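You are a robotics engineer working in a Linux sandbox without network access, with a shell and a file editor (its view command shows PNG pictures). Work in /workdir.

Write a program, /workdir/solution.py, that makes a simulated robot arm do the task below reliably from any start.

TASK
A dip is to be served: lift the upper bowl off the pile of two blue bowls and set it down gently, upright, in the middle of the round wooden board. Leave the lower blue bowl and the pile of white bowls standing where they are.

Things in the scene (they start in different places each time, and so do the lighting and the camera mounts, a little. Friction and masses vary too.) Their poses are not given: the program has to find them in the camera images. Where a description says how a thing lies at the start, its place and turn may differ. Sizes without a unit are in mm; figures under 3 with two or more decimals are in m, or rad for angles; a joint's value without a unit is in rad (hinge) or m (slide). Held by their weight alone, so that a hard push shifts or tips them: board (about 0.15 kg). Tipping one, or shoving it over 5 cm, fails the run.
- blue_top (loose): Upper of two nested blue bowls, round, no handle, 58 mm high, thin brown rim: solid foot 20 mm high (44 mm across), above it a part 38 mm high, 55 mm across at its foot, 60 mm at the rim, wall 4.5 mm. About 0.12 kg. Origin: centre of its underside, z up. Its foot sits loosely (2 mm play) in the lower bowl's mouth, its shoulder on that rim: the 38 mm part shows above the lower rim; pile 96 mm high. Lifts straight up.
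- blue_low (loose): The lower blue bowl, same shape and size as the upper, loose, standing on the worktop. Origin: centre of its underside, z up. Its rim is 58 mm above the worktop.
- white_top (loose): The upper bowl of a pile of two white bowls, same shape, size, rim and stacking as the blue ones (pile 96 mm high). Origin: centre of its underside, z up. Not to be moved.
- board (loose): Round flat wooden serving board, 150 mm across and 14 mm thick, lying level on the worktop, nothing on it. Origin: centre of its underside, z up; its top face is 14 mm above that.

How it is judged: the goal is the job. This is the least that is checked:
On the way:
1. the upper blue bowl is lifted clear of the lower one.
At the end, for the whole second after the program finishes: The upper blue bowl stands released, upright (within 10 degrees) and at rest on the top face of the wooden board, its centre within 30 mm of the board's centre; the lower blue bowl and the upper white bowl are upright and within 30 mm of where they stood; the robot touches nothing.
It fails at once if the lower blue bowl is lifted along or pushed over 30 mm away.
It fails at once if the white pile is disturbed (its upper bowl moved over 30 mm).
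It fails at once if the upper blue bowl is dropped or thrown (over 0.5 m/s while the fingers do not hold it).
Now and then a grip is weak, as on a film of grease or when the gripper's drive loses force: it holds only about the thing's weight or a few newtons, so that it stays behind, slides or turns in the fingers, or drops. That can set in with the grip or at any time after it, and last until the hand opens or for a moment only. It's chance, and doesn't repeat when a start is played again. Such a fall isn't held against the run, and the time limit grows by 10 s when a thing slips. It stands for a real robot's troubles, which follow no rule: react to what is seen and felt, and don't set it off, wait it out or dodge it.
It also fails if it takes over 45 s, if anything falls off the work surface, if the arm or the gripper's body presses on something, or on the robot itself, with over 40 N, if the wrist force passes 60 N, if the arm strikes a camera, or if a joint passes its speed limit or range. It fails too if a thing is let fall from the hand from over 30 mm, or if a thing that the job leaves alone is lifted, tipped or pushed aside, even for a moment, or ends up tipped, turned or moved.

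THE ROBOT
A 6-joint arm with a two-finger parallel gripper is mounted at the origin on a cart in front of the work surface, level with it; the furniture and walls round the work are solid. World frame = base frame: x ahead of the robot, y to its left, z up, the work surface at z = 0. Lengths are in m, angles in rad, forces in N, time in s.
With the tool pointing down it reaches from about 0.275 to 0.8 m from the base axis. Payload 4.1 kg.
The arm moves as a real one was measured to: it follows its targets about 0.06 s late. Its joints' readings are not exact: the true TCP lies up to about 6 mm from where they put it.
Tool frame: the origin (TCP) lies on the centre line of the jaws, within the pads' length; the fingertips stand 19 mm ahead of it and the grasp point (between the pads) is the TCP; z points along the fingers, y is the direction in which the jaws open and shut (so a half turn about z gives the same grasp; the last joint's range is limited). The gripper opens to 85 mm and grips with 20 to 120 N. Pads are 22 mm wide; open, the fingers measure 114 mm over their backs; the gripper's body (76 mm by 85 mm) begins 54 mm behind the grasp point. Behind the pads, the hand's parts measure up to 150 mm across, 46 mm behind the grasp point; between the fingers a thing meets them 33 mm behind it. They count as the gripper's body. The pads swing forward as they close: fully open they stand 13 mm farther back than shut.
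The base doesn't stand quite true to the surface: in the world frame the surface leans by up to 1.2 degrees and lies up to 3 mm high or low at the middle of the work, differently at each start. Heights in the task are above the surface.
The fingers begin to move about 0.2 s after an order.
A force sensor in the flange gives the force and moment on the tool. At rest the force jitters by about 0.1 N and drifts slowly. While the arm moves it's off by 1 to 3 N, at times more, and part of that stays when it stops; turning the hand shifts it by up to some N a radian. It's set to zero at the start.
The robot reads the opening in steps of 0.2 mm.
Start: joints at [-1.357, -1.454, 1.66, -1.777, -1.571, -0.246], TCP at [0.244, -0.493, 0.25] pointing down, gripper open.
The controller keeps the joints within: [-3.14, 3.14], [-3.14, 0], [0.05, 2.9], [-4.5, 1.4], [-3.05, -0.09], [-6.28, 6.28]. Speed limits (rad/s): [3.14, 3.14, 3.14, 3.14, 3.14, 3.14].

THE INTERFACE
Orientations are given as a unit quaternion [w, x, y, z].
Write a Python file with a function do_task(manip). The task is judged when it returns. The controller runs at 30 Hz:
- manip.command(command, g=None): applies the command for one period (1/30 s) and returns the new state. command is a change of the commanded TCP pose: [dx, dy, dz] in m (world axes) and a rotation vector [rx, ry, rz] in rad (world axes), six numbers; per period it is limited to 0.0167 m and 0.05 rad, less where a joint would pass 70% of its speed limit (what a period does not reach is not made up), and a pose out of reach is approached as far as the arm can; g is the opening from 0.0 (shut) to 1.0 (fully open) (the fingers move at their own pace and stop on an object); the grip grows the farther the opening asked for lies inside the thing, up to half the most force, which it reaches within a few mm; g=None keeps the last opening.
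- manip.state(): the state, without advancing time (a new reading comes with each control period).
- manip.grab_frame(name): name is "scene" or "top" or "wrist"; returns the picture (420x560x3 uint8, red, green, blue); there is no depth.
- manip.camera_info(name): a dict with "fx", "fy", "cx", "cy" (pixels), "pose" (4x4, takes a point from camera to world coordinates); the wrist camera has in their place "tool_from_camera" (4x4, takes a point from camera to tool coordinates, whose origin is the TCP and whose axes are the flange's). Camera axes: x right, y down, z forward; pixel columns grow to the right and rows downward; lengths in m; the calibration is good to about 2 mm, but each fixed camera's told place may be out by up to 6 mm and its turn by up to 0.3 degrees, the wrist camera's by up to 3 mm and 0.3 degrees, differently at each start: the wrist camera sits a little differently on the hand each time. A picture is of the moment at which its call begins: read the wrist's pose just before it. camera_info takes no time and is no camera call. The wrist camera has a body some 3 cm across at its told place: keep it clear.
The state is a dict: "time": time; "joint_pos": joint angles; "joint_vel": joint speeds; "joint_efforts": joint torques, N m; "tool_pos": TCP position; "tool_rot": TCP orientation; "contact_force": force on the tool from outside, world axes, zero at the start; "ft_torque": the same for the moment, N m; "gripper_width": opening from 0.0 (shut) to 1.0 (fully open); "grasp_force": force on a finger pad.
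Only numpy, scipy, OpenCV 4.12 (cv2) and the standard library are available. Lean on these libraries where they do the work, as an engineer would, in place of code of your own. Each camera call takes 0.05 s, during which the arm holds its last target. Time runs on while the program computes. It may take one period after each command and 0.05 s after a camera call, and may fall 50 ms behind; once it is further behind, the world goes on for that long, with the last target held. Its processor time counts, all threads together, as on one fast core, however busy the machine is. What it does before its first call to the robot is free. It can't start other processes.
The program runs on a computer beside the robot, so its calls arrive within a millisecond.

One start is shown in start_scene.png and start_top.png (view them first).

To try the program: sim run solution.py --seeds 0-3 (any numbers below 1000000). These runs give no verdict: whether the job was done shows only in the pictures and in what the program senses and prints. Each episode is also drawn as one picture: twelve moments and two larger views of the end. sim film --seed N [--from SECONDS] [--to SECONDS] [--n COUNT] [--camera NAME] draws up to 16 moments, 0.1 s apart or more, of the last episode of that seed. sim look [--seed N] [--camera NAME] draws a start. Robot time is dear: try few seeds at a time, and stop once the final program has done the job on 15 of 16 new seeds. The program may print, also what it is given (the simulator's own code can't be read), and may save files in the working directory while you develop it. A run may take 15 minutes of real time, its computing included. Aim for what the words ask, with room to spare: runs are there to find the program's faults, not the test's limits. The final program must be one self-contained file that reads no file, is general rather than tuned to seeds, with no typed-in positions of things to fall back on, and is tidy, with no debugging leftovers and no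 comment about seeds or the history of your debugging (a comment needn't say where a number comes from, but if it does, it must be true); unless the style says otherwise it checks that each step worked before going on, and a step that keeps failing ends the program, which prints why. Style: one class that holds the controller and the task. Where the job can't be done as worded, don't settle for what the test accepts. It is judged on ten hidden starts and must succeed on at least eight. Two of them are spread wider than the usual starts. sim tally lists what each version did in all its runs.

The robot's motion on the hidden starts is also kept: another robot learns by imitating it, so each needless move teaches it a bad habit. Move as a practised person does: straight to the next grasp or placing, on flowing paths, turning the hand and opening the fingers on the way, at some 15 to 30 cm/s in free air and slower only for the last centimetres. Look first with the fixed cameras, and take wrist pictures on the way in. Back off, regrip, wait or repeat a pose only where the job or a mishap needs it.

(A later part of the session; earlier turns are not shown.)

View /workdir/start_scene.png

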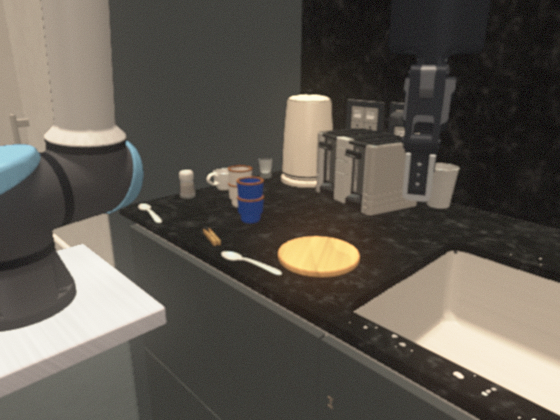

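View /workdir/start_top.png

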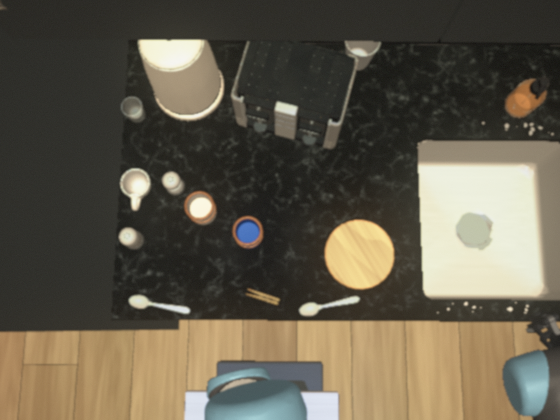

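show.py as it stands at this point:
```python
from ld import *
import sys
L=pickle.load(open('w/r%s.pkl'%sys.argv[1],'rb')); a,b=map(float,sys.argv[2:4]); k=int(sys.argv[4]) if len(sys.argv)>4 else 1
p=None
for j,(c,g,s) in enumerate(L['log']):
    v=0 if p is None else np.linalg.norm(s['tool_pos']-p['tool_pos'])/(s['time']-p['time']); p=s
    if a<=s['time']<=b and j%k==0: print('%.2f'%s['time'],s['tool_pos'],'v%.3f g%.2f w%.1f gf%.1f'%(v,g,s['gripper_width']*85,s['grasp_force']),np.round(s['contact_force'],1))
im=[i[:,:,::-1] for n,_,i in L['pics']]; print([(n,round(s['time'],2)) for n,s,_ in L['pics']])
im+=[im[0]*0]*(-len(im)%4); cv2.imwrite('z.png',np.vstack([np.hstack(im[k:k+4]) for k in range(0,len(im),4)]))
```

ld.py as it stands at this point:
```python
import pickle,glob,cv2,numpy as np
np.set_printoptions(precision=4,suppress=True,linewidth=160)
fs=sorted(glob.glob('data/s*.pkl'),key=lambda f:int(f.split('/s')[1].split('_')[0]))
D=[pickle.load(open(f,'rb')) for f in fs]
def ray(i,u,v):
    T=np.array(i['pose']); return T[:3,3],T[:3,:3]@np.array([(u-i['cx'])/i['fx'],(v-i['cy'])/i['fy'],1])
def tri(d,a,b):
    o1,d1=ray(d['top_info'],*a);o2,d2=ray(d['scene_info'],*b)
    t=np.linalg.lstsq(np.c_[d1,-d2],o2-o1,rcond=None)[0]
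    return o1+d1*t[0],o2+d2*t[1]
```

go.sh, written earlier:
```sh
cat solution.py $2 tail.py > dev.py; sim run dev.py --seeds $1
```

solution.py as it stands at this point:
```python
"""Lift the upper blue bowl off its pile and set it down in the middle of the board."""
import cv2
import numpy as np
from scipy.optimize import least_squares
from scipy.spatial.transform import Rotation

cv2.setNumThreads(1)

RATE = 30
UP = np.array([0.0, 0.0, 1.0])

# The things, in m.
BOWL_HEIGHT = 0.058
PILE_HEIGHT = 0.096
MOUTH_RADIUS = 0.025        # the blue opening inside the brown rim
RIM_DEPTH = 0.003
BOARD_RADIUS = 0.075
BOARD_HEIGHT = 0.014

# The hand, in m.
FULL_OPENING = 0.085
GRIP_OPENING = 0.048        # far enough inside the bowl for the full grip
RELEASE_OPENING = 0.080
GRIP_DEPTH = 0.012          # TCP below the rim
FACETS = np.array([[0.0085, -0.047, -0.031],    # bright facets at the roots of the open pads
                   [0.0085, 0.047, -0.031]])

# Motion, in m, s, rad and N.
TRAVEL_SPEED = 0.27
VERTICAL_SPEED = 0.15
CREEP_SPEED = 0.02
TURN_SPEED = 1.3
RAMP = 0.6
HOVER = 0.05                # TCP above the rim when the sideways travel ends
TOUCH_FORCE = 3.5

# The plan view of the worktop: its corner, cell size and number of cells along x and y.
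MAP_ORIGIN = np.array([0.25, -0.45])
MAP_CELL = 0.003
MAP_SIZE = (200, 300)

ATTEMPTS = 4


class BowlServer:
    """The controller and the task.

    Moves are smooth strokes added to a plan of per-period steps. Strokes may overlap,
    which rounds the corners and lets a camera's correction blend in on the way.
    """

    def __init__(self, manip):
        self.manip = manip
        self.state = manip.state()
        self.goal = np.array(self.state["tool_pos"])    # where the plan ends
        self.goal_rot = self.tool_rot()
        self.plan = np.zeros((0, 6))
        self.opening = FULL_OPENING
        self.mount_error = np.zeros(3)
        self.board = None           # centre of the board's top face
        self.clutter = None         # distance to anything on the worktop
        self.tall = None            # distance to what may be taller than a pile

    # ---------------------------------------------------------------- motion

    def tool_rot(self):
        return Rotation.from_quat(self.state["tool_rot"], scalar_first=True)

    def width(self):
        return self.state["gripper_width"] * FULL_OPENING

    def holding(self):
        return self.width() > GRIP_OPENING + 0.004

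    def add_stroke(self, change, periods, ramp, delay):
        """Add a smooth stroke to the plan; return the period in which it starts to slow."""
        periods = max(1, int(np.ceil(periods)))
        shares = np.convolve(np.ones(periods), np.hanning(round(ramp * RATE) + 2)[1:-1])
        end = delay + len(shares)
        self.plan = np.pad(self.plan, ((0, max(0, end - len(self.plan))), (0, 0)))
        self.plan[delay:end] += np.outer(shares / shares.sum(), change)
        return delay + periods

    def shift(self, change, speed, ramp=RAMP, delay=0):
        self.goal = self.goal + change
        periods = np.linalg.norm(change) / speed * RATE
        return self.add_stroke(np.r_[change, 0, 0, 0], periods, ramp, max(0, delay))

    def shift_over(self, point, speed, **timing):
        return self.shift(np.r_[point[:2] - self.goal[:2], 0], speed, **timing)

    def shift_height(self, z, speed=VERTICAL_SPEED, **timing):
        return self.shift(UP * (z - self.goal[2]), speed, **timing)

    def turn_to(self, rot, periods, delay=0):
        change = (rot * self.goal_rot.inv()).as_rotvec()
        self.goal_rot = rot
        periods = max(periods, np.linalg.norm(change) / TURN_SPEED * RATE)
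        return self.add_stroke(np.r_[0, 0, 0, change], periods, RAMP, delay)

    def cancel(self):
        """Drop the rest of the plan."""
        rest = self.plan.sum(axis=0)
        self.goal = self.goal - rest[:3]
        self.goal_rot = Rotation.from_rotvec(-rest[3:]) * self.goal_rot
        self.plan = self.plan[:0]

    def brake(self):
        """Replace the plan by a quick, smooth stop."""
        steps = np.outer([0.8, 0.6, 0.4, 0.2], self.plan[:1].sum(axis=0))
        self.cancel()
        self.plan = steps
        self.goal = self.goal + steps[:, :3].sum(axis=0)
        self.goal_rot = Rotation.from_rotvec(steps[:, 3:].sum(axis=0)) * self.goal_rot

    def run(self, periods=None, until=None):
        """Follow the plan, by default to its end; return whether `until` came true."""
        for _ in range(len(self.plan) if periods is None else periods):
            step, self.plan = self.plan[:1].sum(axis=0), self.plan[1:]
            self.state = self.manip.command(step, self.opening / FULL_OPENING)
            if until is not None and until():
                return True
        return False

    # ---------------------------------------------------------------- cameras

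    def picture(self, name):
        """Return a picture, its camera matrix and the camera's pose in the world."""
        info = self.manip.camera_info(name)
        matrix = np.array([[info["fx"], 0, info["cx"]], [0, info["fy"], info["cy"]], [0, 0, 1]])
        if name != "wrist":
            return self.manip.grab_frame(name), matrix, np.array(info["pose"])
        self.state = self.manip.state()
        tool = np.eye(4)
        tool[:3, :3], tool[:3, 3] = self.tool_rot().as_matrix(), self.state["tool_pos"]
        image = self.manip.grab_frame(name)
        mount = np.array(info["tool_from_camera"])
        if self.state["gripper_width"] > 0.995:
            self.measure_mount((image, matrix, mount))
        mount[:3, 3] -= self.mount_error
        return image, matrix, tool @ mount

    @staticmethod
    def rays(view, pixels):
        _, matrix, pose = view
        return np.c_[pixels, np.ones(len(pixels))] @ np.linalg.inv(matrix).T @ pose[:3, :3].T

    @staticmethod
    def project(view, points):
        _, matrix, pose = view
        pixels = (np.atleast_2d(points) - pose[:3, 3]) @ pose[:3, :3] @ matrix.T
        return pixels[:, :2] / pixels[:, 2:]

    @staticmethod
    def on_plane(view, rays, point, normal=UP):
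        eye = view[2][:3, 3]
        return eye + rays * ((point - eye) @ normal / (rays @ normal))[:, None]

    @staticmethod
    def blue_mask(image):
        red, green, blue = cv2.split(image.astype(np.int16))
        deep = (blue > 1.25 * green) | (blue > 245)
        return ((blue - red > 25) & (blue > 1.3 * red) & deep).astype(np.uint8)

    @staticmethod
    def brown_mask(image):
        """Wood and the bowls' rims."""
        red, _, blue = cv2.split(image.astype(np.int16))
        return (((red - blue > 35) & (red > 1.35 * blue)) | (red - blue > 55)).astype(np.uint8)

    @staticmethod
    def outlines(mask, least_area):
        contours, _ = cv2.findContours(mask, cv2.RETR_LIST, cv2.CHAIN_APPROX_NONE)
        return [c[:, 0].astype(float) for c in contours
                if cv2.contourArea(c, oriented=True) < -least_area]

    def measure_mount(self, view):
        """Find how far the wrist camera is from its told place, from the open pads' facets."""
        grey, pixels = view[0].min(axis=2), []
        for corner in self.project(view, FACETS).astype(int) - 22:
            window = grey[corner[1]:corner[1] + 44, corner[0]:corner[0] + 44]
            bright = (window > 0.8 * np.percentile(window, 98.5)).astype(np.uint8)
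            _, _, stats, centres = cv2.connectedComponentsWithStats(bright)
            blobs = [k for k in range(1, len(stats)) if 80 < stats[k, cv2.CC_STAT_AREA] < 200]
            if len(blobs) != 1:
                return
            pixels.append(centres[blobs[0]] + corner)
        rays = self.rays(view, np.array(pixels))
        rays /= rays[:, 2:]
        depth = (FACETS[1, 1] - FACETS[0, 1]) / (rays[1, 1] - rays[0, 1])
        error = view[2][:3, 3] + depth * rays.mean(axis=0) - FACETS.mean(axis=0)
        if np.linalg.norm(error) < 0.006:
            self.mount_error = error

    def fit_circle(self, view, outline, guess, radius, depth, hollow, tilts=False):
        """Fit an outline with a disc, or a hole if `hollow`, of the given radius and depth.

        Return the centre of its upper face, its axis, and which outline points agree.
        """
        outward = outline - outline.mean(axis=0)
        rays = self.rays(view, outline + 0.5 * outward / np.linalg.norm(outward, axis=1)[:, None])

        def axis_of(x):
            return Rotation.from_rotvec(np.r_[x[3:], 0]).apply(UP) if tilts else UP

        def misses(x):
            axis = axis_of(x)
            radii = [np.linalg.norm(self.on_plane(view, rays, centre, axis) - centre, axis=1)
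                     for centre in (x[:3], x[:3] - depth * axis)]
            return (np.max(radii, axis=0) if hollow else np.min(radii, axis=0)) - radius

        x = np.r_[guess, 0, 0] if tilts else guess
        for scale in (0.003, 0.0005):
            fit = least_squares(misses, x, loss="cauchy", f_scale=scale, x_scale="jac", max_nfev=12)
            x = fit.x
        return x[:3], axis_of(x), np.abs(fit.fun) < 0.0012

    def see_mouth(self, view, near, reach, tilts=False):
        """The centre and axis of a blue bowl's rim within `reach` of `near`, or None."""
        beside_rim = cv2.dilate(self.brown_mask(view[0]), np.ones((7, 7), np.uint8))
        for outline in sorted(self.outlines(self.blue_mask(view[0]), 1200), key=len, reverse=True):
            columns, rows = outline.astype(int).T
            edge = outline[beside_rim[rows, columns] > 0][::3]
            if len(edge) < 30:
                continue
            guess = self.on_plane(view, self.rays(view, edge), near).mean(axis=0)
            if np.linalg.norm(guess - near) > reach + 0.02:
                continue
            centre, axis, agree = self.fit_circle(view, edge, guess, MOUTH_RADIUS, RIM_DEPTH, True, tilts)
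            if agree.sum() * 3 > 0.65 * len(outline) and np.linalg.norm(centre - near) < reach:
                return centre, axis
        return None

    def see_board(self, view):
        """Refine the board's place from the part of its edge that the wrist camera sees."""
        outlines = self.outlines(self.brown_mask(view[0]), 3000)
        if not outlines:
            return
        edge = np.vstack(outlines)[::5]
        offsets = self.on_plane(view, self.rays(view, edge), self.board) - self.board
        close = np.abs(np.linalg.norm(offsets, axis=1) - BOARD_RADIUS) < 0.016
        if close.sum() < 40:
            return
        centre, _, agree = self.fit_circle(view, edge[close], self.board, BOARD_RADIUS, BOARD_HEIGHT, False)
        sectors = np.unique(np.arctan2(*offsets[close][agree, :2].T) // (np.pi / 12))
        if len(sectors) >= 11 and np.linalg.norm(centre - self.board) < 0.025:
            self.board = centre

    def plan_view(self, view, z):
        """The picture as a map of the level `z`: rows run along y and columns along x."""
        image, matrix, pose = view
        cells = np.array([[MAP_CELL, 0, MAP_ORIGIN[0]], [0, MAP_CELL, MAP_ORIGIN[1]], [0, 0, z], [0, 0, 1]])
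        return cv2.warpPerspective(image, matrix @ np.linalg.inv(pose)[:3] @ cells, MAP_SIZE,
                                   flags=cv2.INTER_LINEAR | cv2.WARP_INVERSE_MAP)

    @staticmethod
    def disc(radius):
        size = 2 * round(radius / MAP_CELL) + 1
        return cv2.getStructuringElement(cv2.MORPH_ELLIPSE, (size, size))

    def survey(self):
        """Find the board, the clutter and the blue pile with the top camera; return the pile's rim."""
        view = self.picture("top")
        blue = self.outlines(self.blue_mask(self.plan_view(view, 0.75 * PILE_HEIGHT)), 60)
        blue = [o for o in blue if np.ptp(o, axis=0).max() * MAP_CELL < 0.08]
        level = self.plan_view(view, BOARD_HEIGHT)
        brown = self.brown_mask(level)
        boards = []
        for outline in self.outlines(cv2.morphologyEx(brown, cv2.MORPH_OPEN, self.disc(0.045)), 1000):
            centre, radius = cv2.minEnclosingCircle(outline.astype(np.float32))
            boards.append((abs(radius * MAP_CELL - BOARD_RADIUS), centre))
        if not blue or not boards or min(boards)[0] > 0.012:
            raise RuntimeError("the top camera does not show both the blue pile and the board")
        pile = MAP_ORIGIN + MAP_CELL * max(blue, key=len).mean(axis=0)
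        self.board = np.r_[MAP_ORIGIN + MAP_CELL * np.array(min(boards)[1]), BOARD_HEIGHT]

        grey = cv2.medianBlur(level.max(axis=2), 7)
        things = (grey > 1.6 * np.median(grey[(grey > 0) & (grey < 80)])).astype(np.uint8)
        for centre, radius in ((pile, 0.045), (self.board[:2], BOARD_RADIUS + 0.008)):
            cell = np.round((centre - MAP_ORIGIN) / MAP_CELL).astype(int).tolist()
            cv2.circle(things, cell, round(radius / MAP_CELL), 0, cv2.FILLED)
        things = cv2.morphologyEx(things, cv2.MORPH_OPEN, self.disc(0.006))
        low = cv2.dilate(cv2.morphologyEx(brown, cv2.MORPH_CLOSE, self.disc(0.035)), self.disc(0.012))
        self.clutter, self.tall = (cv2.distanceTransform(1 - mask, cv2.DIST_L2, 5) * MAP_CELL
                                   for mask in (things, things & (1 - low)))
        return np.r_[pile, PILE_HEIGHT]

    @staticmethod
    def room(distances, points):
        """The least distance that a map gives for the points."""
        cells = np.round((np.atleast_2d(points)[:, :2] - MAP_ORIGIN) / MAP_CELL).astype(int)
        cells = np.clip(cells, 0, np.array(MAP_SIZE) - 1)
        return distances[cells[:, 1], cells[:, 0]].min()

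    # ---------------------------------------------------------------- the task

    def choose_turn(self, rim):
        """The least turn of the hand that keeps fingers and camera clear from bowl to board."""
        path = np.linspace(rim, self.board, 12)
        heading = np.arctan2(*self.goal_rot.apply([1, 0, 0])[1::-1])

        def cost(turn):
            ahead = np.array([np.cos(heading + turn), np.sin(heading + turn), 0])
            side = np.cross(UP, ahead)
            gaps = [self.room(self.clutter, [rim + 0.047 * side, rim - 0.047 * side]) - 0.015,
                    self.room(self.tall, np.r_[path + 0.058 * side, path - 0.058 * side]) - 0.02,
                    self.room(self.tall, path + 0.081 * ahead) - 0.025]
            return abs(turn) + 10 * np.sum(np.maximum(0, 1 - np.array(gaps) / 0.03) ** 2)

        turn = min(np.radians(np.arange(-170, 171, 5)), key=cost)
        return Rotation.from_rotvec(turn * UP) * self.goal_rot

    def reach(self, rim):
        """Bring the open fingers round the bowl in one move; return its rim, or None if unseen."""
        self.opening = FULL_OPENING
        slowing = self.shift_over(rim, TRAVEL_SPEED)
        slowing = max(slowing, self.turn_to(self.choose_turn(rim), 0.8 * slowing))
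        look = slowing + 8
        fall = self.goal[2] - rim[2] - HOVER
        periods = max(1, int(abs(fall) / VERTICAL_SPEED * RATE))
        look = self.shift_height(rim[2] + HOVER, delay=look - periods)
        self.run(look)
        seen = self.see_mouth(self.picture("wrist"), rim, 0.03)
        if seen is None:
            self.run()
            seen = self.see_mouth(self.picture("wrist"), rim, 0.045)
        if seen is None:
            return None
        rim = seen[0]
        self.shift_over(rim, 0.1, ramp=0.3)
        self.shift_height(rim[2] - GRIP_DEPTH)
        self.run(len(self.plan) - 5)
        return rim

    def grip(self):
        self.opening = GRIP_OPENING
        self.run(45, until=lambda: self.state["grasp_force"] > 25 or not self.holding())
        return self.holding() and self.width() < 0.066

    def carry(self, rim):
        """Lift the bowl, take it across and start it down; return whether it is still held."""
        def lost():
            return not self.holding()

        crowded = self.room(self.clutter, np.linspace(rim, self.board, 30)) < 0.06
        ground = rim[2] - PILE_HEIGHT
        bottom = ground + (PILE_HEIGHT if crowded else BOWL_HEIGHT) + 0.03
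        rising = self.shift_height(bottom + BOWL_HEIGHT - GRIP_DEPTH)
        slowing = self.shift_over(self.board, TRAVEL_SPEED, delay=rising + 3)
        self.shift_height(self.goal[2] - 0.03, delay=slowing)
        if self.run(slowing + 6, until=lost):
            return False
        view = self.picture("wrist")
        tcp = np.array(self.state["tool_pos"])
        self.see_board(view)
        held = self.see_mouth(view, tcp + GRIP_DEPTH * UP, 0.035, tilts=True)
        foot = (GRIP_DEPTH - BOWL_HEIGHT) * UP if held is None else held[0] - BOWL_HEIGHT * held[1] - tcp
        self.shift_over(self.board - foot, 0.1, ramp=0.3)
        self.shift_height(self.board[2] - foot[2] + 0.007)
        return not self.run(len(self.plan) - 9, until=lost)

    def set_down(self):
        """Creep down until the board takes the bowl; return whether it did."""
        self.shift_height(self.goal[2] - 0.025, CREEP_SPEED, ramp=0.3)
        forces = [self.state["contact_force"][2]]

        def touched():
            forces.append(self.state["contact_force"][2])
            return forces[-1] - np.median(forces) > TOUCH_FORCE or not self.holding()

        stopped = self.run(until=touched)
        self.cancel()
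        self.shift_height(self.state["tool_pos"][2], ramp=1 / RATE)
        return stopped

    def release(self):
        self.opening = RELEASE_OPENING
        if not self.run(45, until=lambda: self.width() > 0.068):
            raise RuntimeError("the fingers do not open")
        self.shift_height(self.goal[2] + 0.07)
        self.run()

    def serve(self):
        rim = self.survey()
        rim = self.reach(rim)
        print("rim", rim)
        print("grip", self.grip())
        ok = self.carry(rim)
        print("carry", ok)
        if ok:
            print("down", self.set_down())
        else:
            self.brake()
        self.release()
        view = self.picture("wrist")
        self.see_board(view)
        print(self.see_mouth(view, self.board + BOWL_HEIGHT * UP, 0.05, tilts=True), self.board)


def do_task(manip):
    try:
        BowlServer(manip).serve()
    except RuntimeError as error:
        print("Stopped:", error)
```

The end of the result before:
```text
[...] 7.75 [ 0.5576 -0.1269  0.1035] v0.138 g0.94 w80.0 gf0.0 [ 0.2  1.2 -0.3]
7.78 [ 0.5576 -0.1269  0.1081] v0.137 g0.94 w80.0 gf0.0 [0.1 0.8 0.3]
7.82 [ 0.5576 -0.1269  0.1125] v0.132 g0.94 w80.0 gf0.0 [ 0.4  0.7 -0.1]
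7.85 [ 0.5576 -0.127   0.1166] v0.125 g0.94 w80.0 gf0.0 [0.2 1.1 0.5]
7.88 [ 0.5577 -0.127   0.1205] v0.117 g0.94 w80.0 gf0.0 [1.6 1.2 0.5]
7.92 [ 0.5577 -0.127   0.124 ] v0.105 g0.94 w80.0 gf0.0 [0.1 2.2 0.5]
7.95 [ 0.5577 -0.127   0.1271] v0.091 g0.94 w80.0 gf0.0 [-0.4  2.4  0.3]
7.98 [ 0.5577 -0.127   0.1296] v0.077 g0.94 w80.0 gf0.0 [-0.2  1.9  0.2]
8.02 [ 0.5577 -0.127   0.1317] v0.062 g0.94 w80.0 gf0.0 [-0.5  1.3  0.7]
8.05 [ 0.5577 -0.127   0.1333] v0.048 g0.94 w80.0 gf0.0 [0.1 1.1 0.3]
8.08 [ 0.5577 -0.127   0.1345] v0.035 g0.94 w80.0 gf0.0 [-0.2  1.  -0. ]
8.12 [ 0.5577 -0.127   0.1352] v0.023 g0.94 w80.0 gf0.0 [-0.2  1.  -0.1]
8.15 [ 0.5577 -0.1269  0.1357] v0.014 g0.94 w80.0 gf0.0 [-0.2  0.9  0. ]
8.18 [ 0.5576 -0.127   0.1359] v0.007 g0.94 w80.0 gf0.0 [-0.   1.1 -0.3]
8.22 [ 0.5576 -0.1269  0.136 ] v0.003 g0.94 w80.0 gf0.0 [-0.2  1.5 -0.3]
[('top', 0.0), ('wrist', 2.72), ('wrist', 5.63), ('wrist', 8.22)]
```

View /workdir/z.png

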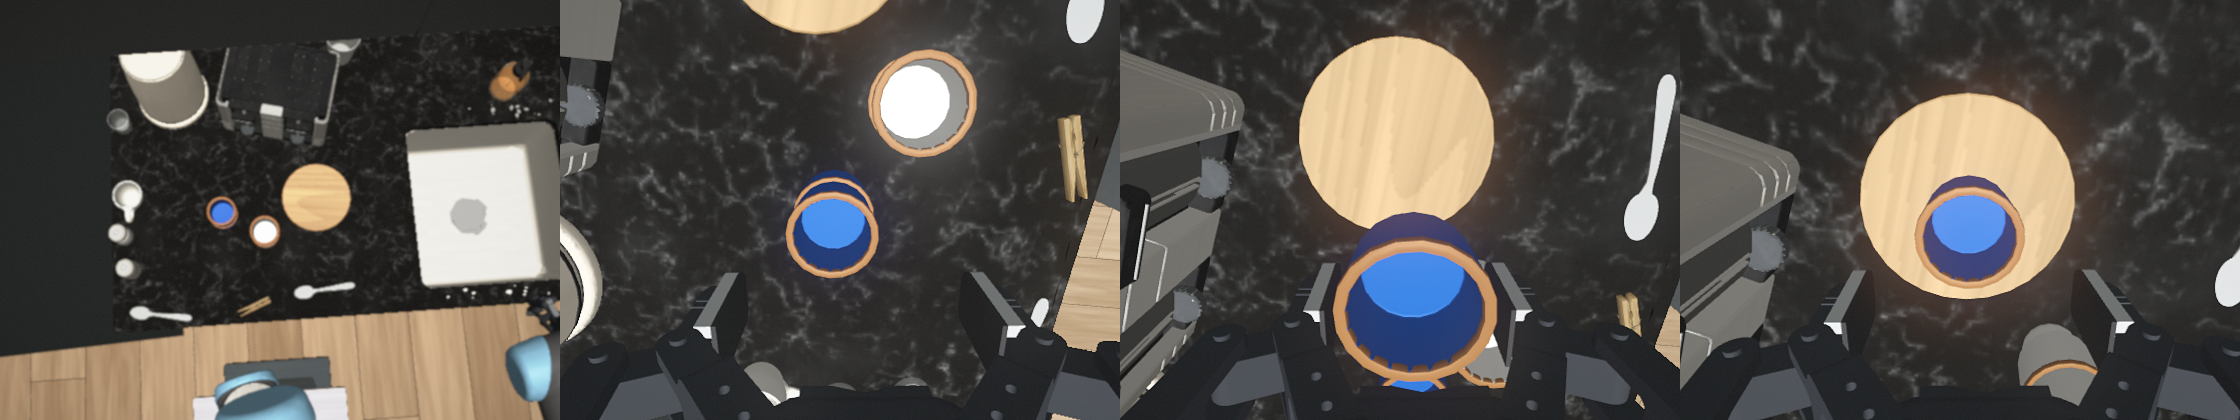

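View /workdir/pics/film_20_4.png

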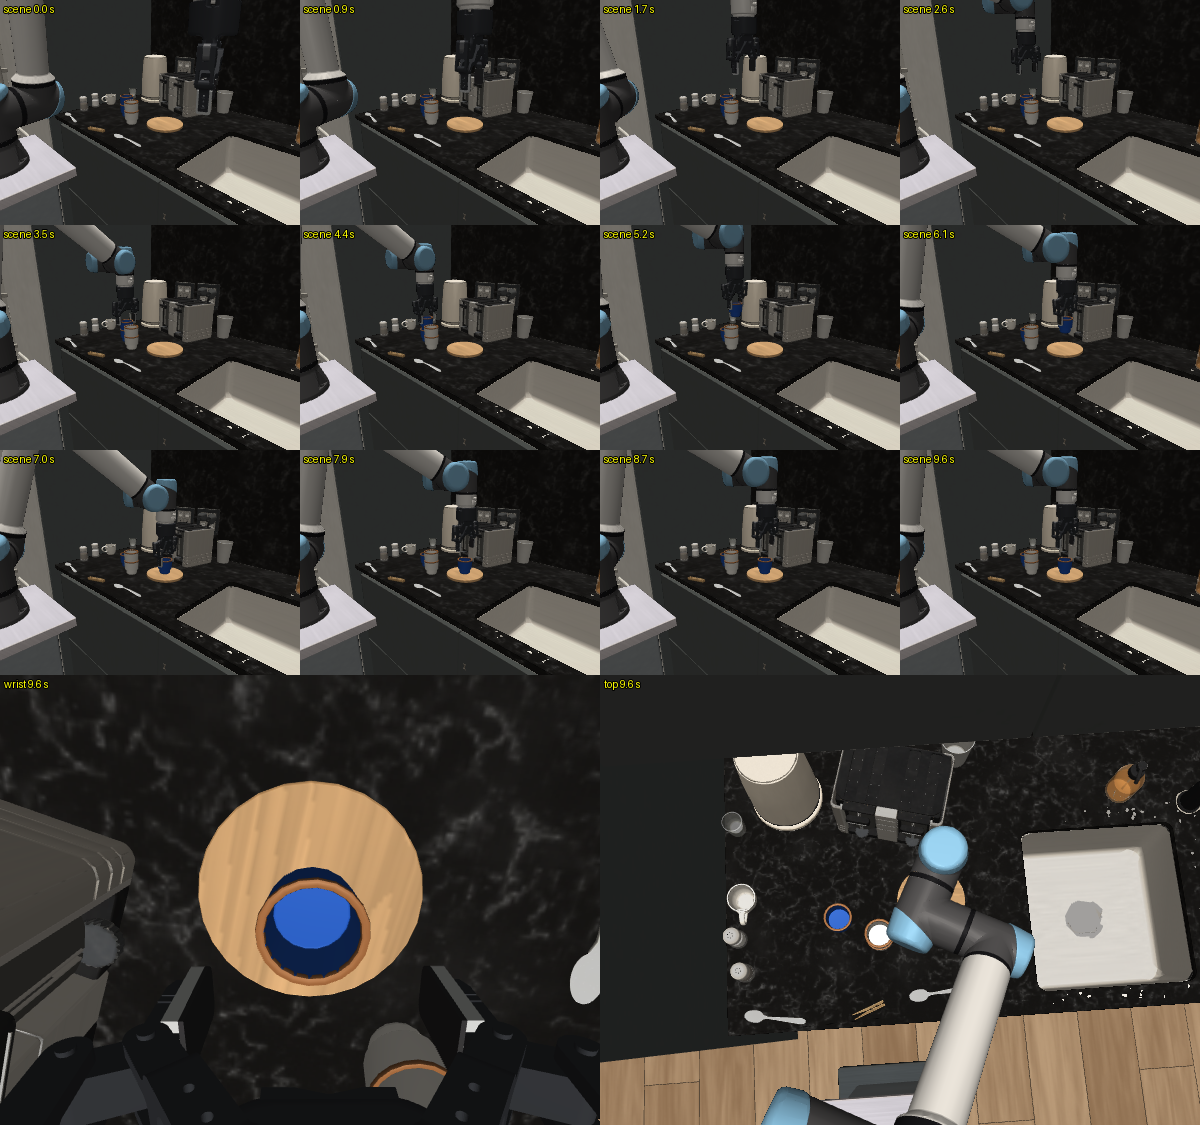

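```bash
cd /workdir; python3 - <<'E'
s=open('solution.py').read()
a=s.index("    def reach(self, rim):"); b=s.index("def do_task")
s=s[:a]+'''    def reach(self, rim):
        """Bring the open fingers round the bowl in one move; return its rim, or None if unseen."""
        self.opening = FULL_OPENING
        slowing = self.shift_over(rim, TRAVEL_SPEED)
        self.turn_to(self.choose_turn(rim), 0.8 * slowing)
        hover = self.pile[2] + HOVER
        falling = int(abs(self.goal[2] - hover) / VERTICAL_SPEED * RATE)
        self.run(self.shift_height(hover, delay=len(self.plan) - 8 - falling))
        seen = self.see_mouth(self.picture("wrist"), rim, 0.03)
        if seen is None:
            self.run()
            seen = self.see_mouth(self.picture("wrist"), rim, 0.045)
        if seen is None:
            return None
        rim = seen[0]
        self.shift_over(rim, 0.1, ramp=0.3)
        self.shift_height(rim[2] - GRIP_DEPTH)
        self.run(len(self.plan) - 5)
        return rim

    def grip(self):
        """Close the fingers; return whether they stopped on something as wide as the bowl."""
        self.opening = GRIP_OPENING
        self.run(24, until=lambda: self.state["grasp_force"] > 25 or not self.holding())
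        return self.holding() and self.width() < 0.066

    def carry(self, rim):
        """Lift the bowl and take it to just above the board; return whether it is still held."""
        def lost():
            return not self.holding()

        crowded = self.room(self.clutter, np.linspace(rim, self.board, 30)) < 0.06
        ground = self.pile[2] - PILE_HEIGHT
        bottom = ground + (PILE_HEIGHT if crowded else BOWL_HEIGHT) + 0.03
        rising = self.shift_height(bottom + BOWL_HEIGHT - GRIP_DEPTH)
        slowing = self.shift_over(self.board, TRAVEL_SPEED, delay=rising + 3)
        low = self.board[2] + BOWL_HEIGHT - GRIP_DEPTH + 0.03
        if self.run(self.shift_height(low, delay=slowing), until=lost):
            return False
        view = self.picture("wrist")
        tcp = np.array(self.state["tool_pos"])
        self.see_board(view)
        held = self.see_mouth(view, tcp + GRIP_DEPTH * UP, 0.035, tilts=True)
        print("held", held and (held[0] - tcp, held[1]), self.board)
        foot = (GRIP_DEPTH - BOWL_HEIGHT) * UP if held is None else held[0] - BOWL_HEIGHT * held[1] - tcp
        self.shift_over(self.board - foot, 0.1, ramp=0.3)
        self.shift_height(self.board[2] - foot[2] + 0.008)
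        print("expect", self.board[2] - foot[2])
        return not self.run(len(self.plan) - 9, until=lost)

    def set_down(self):
        """Creep down until the board takes the bowl; return whether it did."""
        self.shift_height(self.goal[2] - 0.025, CREEP_SPEED, ramp=0.3)
        forces = [self.state["contact_force"][2]]

        def touched():
            forces.append(self.state["contact_force"][2])
            return forces[-1] - np.median(forces) > TOUCH_FORCE or not self.holding()

        stopped = self.run(until=touched)
        print("touch", stopped, self.state["tool_pos"][2])
        self.cancel()
        self.shift_height(self.state["tool_pos"][2], ramp=1 / RATE)
        return stopped

    def release(self):
        self.opening = RELEASE_OPENING
        if not self.run(45, until=lambda: self.width() > 0.068):
            raise RuntimeError("the fingers do not open")
        self.shift_height(max(self.goal[2], self.pile[2] + HOVER))
        self.run()

    def serve(self):
        rim = self.pile = self.survey()
        for attempt in range(ATTEMPTS):
            rim = self.reach(rim)
            if attempt == 0:
                self.pile = rim
            if self.grip() and self.carry(rim):
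                self.set_down()
            else:
                print("LOST", self.state["time"], self.state["tool_pos"])
                self.brake()
            self.release()
            view = self.picture("wrist")
            self.see_board(view)
            seen = self.see_mouth(view, self.board + BOWL_HEIGHT * UP, 0.02, tilts=True)
            if seen:
                print("done", seen[0] - self.board, seen[1])
                return
            seen = self.see_mouth(view, self.pile, 0.02)
            if not seen:
                self.shift_height(0.25)
                for _ in range(3):
                    self.run(20)
                    self.picture("wrist")
                self.picture("scene")
                raise RuntimeError("gone")
            rim = seen[0]


'''+s[b:]
s=s.replace("CREEP_SPEED = 0.02","CREEP_SPEED = 0.014")
s=s.replace("        self.board = None  ","        self.pile = None            # centre of the blue pile's upper rim, as it first stood\n        self.board = None  ")
open('solution.py','w').write(s)
E
sh go.sh 6-15 | grep -v "drawn"
```

```text
seed 6: ran (8.87 s)
  peaks (forces smoothed over 0.04 s; joint_speed as a share of its limit): {'wrist_N': 8.43, 'joint_speed': 0.45}
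  printed:
    held (array([ 0.00017292, -0.00016831,  0.01167894]), array([ 0.01383167, -0.01066665,  0.99984744])) [0.49983243 0.04703577 0.01487273]
    expect 0.0611849393523969
    touch True 0.0646638565311062
    done [ 0.00067349 -0.00048666  0.06181115] [ 0.00153518 -0.01125615  0.99993547]
    log 87817
seed 7: ran (9.67 s)
  peaks (forces smoothed over 0.04 s; joint_speed as a share of its limit): {'wrist_N': 8.77, 'joint_speed': 0.17}
  printed:
    held (array([ 0.00024859, -0.00020927,  0.00946949]), array([ 0.00253367, -0.03489199,  0.99938788])) [0.51263613 0.17709105 0.01685447]
    expect 0.06534947499442577
    touch True 0.06843052152143272
    done [-0.00053976 -0.00182711  0.06034501] [ 4.54376952e-04 -4.41447431e-02  9.99025042e-01]
    log 43162
seed 8: ran (9.53 s)
  peaks (forces smoothed over 0.04 s; joint_speed as a share of its limit): {'wrist_N': 10.15, 'joint_speed': 0.2}
  printed:
    held (array([ 0.00047151, -0.00049906,  0.01166634]), array([ 0.01480846, -0.00264744,  0.99988684])) [ 0.49345831 -0.04673093  0.01229254]
    expect 0.058619635496637276
    touch True 0.061301541216025206
    done [ 0.00038234 -0.0008727   0.06088404] [ 0.01941846 -0.01470426  0.99970331]
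    log 10948
seed 9: ran (10.0 s)
  peaks (forces smoothed over 0.04 s; joint_speed as a share of its limit): {'wrist_N': 10.55, 'joint_speed': 0.17}
  printed:
    held (array([ 0.00050801, -0.00023288,  0.01145556]), array([0.01536457, 0.01056257, 0.99982617])) [0.47413876 0.15832054 0.01598862]
    expect 0.06252297019629408
    touch True 0.060150108000871505
    done [0.00010511 0.00091639 0.0512753 ] [ 0.05219802 -0.02042166  0.99842793]
    log 66041
seed 10: ran (9.2 s)
  peaks (forces smoothed over 0.04 s; joint_speed as a share of its limit): {'wrist_N': 9.12, 'joint_speed': 0.17}
  printed:
    held (array([2.60937105e-04, 7.33128889e-06, 9.48618243e-03]), array([ 0.01494718, -0.02260873,  0.99963265])) [0.54667052 0.08059609 0.01423337]
    expect 0.06272588571760665
    touch True 0.06591765245544992
    done [ 0.00032074 -0.00091785  0.06050995] [ 0.0162456  -0.04089186  0.9990315 ]
    log 40024
seed 11: ran (10.07 s)
  peaks (forces smoothed over 0.04 s; joint_speed as a share of its limit): {'wrist_N': 12.78, 'joint_speed': 0.25}
  printed:
    held (array([ 0.00089446, -0.00156132,  0.01353156]), array([ 2.71342002e-04, -5.23333417e-04,  9.99999826e-01])) [ 0.44248469 -0.09371656  0.0094837 ]
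    expect 0.05395213061340213
    touch True 0.056229280474433305
    done [-0.00013529 -0.00270689  0.06140035] [ 0.00461173 -0.01549659  0.99986929]
    log 32437
seed 12: ran (9.27 s)
  peaks (forces smoothed over 0.04 s; joint_speed as a share of its limit): {'wrist_N': 9.5, 'joint_speed': 0.19}
  printed:
    held (array([ 0.00045853, -0.00040935,  0.01054371]), array([-0.00791254, -0.00374727,  0.99996167])) [0.50800597 0.13442457 0.01030278]
    expect 0.05775685220331349
    touch True 0.061722742194187066
    done [-0.00095693  0.0001829   0.06156998] [ 0.00442447 -0.02096303  0.99977046]
    log 98866
seed 13: ran (9.5 s)
  peaks (forces smoothed over 0.04 s; joint_speed as a share of its limit): {'wrist_N': 9.05, 'joint_speed': 0.18}
  printed:
    held (array([0.00027188, 0.00029431, 0.00974763]), array([ 0.02295951, -0.0102274 ,  0.99968408])) [0.54521383 0.1736019  0.01335364]
    expect 0.06158768957051964
    touch True 0.0646434222545182
    done [ 0.00042902 -0.00033126  0.05951144] [ 0.03845612 -0.02634044  0.99891306]
    log 31155
seed 14: ran (12.67 s)
  peaks (forces smoothed over 0.04 s; joint_speed as a share of its limit): {'wrist_N': 11.31, 'joint_speed': 0.2}
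  printed:
    held (array([ 3.14299188e-04, -7.29613270e-05,  1.10926916e-02]), array([-0.00966495,  0.00428032,  0.99994413])) [0.43281621 0.06915926 0.02809978]
    expect 0.0750038481730591
    touch True 0.0599593137238652
    Stopped: gone
    log 01160
seed 15: ran (10.57 s)
  peaks (forces smoothed over 0.04 s; joint_speed as a share of its limit): {'wrist_N': 8.57, 'joint_speed': 0.44}
  printed:
    held (array([-0.00064556, -0.00080703,  0.01196588]), array([-0.01324334, -0.02157961,  0.99967942])) [ 0.52320382 -0.08631178  0.00836817]
    expect 0.054383692683589835
    touch True 0.05833988867303005
    done [-0.0005842  -0.00084532  0.05935493] [-0.02653384 -0.02956237  0.9992107 ]
    log 16885
10 run
```

```bash
cd /workdir; python3 show.py 66041 0 0; cp z.png z1.png; python3 show.py 01160 0 0; python3 -c "
from ld import *
import solution as S
R=[]
for k in ('66041','01160'):
    L=pickle.load(open('w/r%s.pkl'%k,'rb')); im=[p[2] for p in L['pics'][2:4]]
    R.append(np.hstack([x for i in im for x in (i[:,:,::-1],cv2.cvtColor(S.BowlServer.brown_mask(i)*255,8))]))
cv2.imwrite('z.png',np.vstack(R))"
```

View /workdir/z.png

```text
[('top', 0.0), ('wrist', 2.08), ('wrist', 5.8), ('wrist', 8.65)]
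[('top', 0.0), ('wrist', 2.72), ('wrist', 5.43), ('wrist', 9.12), ('wrist', 9.83), ('wrist', 10.55), ('wrist', 11.27), ('scene', 11.32)]
```

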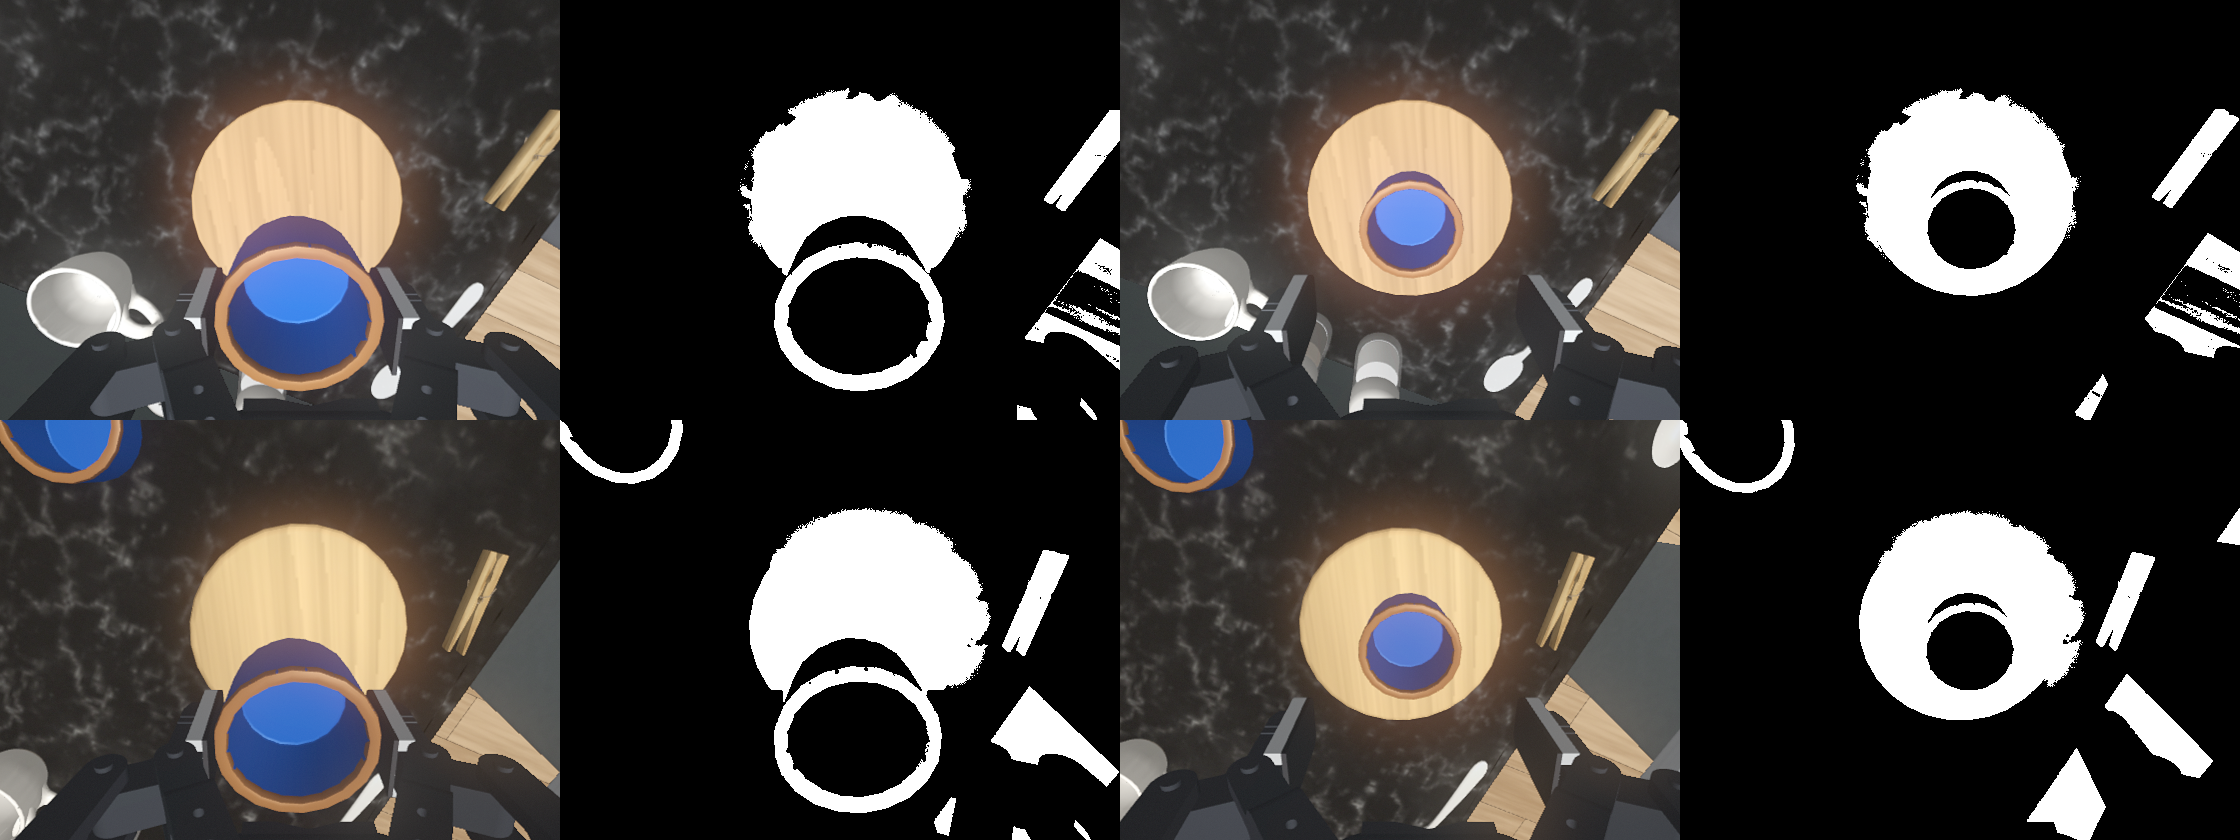

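```bash
cd /workdir; python3 - <<'E'
s=open('solution.py').read()
a=s.index("    def fit_circle("); b=s.index("    def plan_view")
s=s[:a]+'''    def spokes(self, view, centre, inner, outer):
        """Sample the picture along level spokes round `centre`.

        Return the samples' pixels, the colours just inside them and the colours just outside.
        """
        angles = np.linspace(0, 2 * np.pi, SPOKES, endpoint=False)
        directions = np.c_[np.cos(angles), np.sin(angles), np.zeros(SPOKES)]
        points = centre + directions[:, None] * np.arange(inner, outer, 0.0004)[:, None]
        pixels = self.project(view, points.reshape(-1, 3)).reshape(SPOKES, -1, 2)
        colours = cv2.remap(view[0], pixels.astype(np.float32), None, cv2.INTER_LINEAR,
                            borderMode=cv2.BORDER_REPLICATE).astype(float)
        return pixels[:, 3:-3], colours[:, :-6], colours[:, 6:]

    @staticmethod
    def first_edges(pixels, strength):
        """The pixel of the first clear edge on each spoke that has one."""
        edges = []
        for spoke, values in zip(pixels, strength):
            if values.max() > 45:
                first = np.argmax(values > 0.6 * values.max())
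                span = slice(max(0, first - 3), first + 8)
                edges.append(np.average(spoke[span], axis=0, weights=np.maximum(values[span], 0) ** 2))
        return np.array(edges)

    def fit_circle(self, view, edges, guess, radius, depth, hollow, tilts=False):
        """Fit edge pixels with a disc, or a hole if `hollow`, of the given radius and depth.

        Return the centre of its upper face, its axis, and the share of all spokes that agree.
        """
        if len(edges) < SPOKES / 4:
            return guess, UP, 0.0
        rays = self.rays(view, edges)

        def axis_of(x):
            return Rotation.from_rotvec(np.r_[x[3:], 0]).apply(UP) if tilts else UP

        def misses(x):
            axis = axis_of(x)
            radii = [np.linalg.norm(self.on_plane(view, rays, centre, axis) - centre, axis=1)
                     for centre in (x[:3], x[:3] - depth * axis)]
            return (np.max(radii, axis=0) if hollow else np.min(radii, axis=0)) - radius

        x = np.r_[guess, 0, 0] if tilts else guess
        for scale in (0.003, 0.0005):
            fit = least_squares(misses, x, loss="cauchy", f_scale=scale, x_scale="jac", max_nfev=15)
            x = fit.x
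        return x[:3], axis_of(x), np.sum(np.abs(fit.fun) < 0.0012) / SPOKES

    def see_mouth(self, view, near, tilts=False):
        """The centre and axis of the blue bowl's rim that is seen round `near`, or None."""
        pixels, inside, outside = self.spokes(view, near, 0.002, 0.05)
        before, after = (colours[..., 0] - colours[..., 2] for colours in (inside, outside))
        edges = self.first_edges(pixels, (after - before) * (after > 0) * (before < 15))
        centre, axis, share = self.fit_circle(view, edges, near, MOUTH_RADIUS, RIM_DEPTH, True, tilts)
        return (centre, axis) if share > 0.6 and np.linalg.norm(centre - near) < 0.04 else None

    def see_board(self, view):
        """Refine the board's place from the part of its edge that the wrist camera sees."""
        pixels, inside, outside = self.spokes(view, self.board, BOARD_RADIUS - 0.025, BOARD_RADIUS + 0.025)
        wood_to_worktop = (inside[..., 0] > inside[..., 2] + 20) & (outside[..., 2] < outside[..., 0] + 15)
        edges = self.first_edges(pixels, (inside[..., 1] - outside[..., 1]) * wood_to_worktop)
        centre, _, share = self.fit_circle(view, edges, self.board, BOARD_RADIUS, BOARD_HEIGHT, False)
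        if share > 0.45 and np.linalg.norm(centre - self.board) < 0.03:
            self.board = centre

'''+s[b:]
s=s.replace("ATTEMPTS = 4","SPOKES = 72\nATTEMPTS = 4")
open('solution.py','w').write(s)
E
cat > t5.py <<'E'
from ld import *
import solution as S,time
for f in sorted(glob.glob('w/r*.pkl')):
    L=pickle.load(open(f,'rb')); k=[0]
    class M:
        def state(s): return L['pics'][k[0]][1]
        def camera_info(s,n): return L['info'][n]
        def grab_frame(s,n): return L['pics'][k[0]][2]
    b=S.BowlServer(M()); sh=[]; fc=b.fit_circle
    def fit(*a,**kw):
        r=fc(*a,**kw); sh.append(round(r[2],2)); return r
    b.fit_circle=fit
    rim=b.survey(); b0=b.board.copy(); k[0]=1; r=b.see_mouth(b.picture('wrist'),rim)
    k[0]=2; t=time.process_time(); v=b.picture('wrist'); b.see_board(v); tcp=b.state['tool_pos']; h=b.see_mouth(v,tcp+.012*S.UP,True); t=time.process_time()-t
    b1=b.board.copy(); ex=b1[2]-(h[0]-.058*h[1]-tcp)[2]
    touch=min(s['tool_pos'][2] for _,_,s in L['log'])
    k[0]=3; v=b.picture('wrist'); b.see_board(v); e=b.see_mouth(v,b.board+.058*S.UP,True)
    R=lambda x:np.round(x*1000,1)
    print(f[3:8],R(r[0]-rim),R(b1-b0),R(b.board-b1),R(h[0]-tcp),h[1][:2].round(2),'dz',R(touch-ex),R(e[0]-b.board),np.array(sh),'%.3f'%t)
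E
python3 t5.py
```

```text
01160 [-2.8 -5.1  2.6] [ 2.5 -3.  -6.4] [ 0.1  0.2 -0.2] [ 0.5 -0.5 11.9] [-0.01  0.01] dz 6.3 [ -0.3 -10.5  64.9] [1.   0.68 0.99 1.   1.  ] 0.053
10948 [-4.6  3.6  1.8] [ 0.4  6.2 -3.3] [-0.1  0.9 -0.1] [ 0.7 -1.  12.6] [0.01 0.01] dz 5.2 [ 0.9 -1.9 63.7] [1.   0.78 0.97 1.   1.  ] 0.026
16885 [-6.  -3.8  3.8] [ 1.1  0.9 -7.6] [0.1 0.1 1.8] [-1.1 -1.2 12.8] [-0.   -0.01] dz 6.6 [-1.7 -1.7 63.4] [0.94 0.75 0.89 1.   0.94] 0.030
18944 [ 2.2  3.3 -0.3] [ 2.4  4.2 -4.6] [ 0.1 -0.3 -0.3] [ 0.9 -0.1 10.5] [ 0.   -0.01] dz 4.3 [ 0.8 -1.7 63.1] [0.99 0.72 0.92 1.   0.94] 0.027
31155 [-8.6 -0.5  3.7] [-11.1  -0.3  -2.3] [0.1 0.  0.2] [ 0.5 -0.1 10.2] [0.02 0.  ] dz 5.2 [ 1.1 -1.7 63.5] [0.97 0.74 0.9  1.   0.92] 0.031
32437 [ 4.2  1.7 -4.5] [ 8.8  0.9 -6.4] [-0.8  2.3 -0.9] [ 1.  -1.9 13.9] [0.   0.01] dz 4.5 [ 0.2 -3.6 63.9] [0.96 0.79 0.94 1.   0.96] 0.028
37299 [ 0.9 -2.3  6.1] [ 6.5 -0.4 -0.7] [-0.6  0.1  0.6] [ 0.4 -0.7 11.3] [0.01 0.01] dz 5.9 [ 0.6 -0.8 63.6] [0.94 0.86 0.9  1.   0.96] 0.029
40024 [-0.2  1.4  4.3] [-0.7  1.7 -1.2] [-0.1 -0.   0.5] [ 0.4 -0.3 10. ] [ 0.02 -0.01] dz 5.1 [ 0.8 -1.8 63.1] [0.94 0.75 0.9  1.   0.94] 0.026
43162 [-2.2  4.3  3.1] [-0.3  4.8  1.6] [0.  0.1 0.6] [ 0.5 -0.6 10.1] [-0.   -0.02] dz 4.9 [-0.  -2.7 63. ] [0.9  0.72 0.9  1.   0.93] 0.030
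66041 [-7.4  2.5  2.1] [-7.5  1.5 -5.9] [ 0.  -0.1  0.4] [ 0.8 -0.6 12.2] [0.01 0.01] dz 6.2 [ 3.7 -4.5 64.4] [1.   0.75 0.99 1.   1.  ] 0.028
87817 [-4.3  4.4  3.7] [ 0.4  4.2 -0.2] [-0.  -0.1 -0.4] [-0.  -0.4 12.1] [ 0.02 -0.  ] dz 5.0 [ 0.2 -0.8 63.5] [0.99 0.72 0.93 1.   0.96] 0.025
98866 [-0.6 -0.7  3. ] [-0.7  0.4 -4.7] [ 0.1 -0.  -0.2] [ 0.6 -0.7 11. ] [-0.01  0.01] dz 5.3 [-0.6 -0.6 64. ] [0.94 0.74 0.9  1.   0.93] 0.054
```

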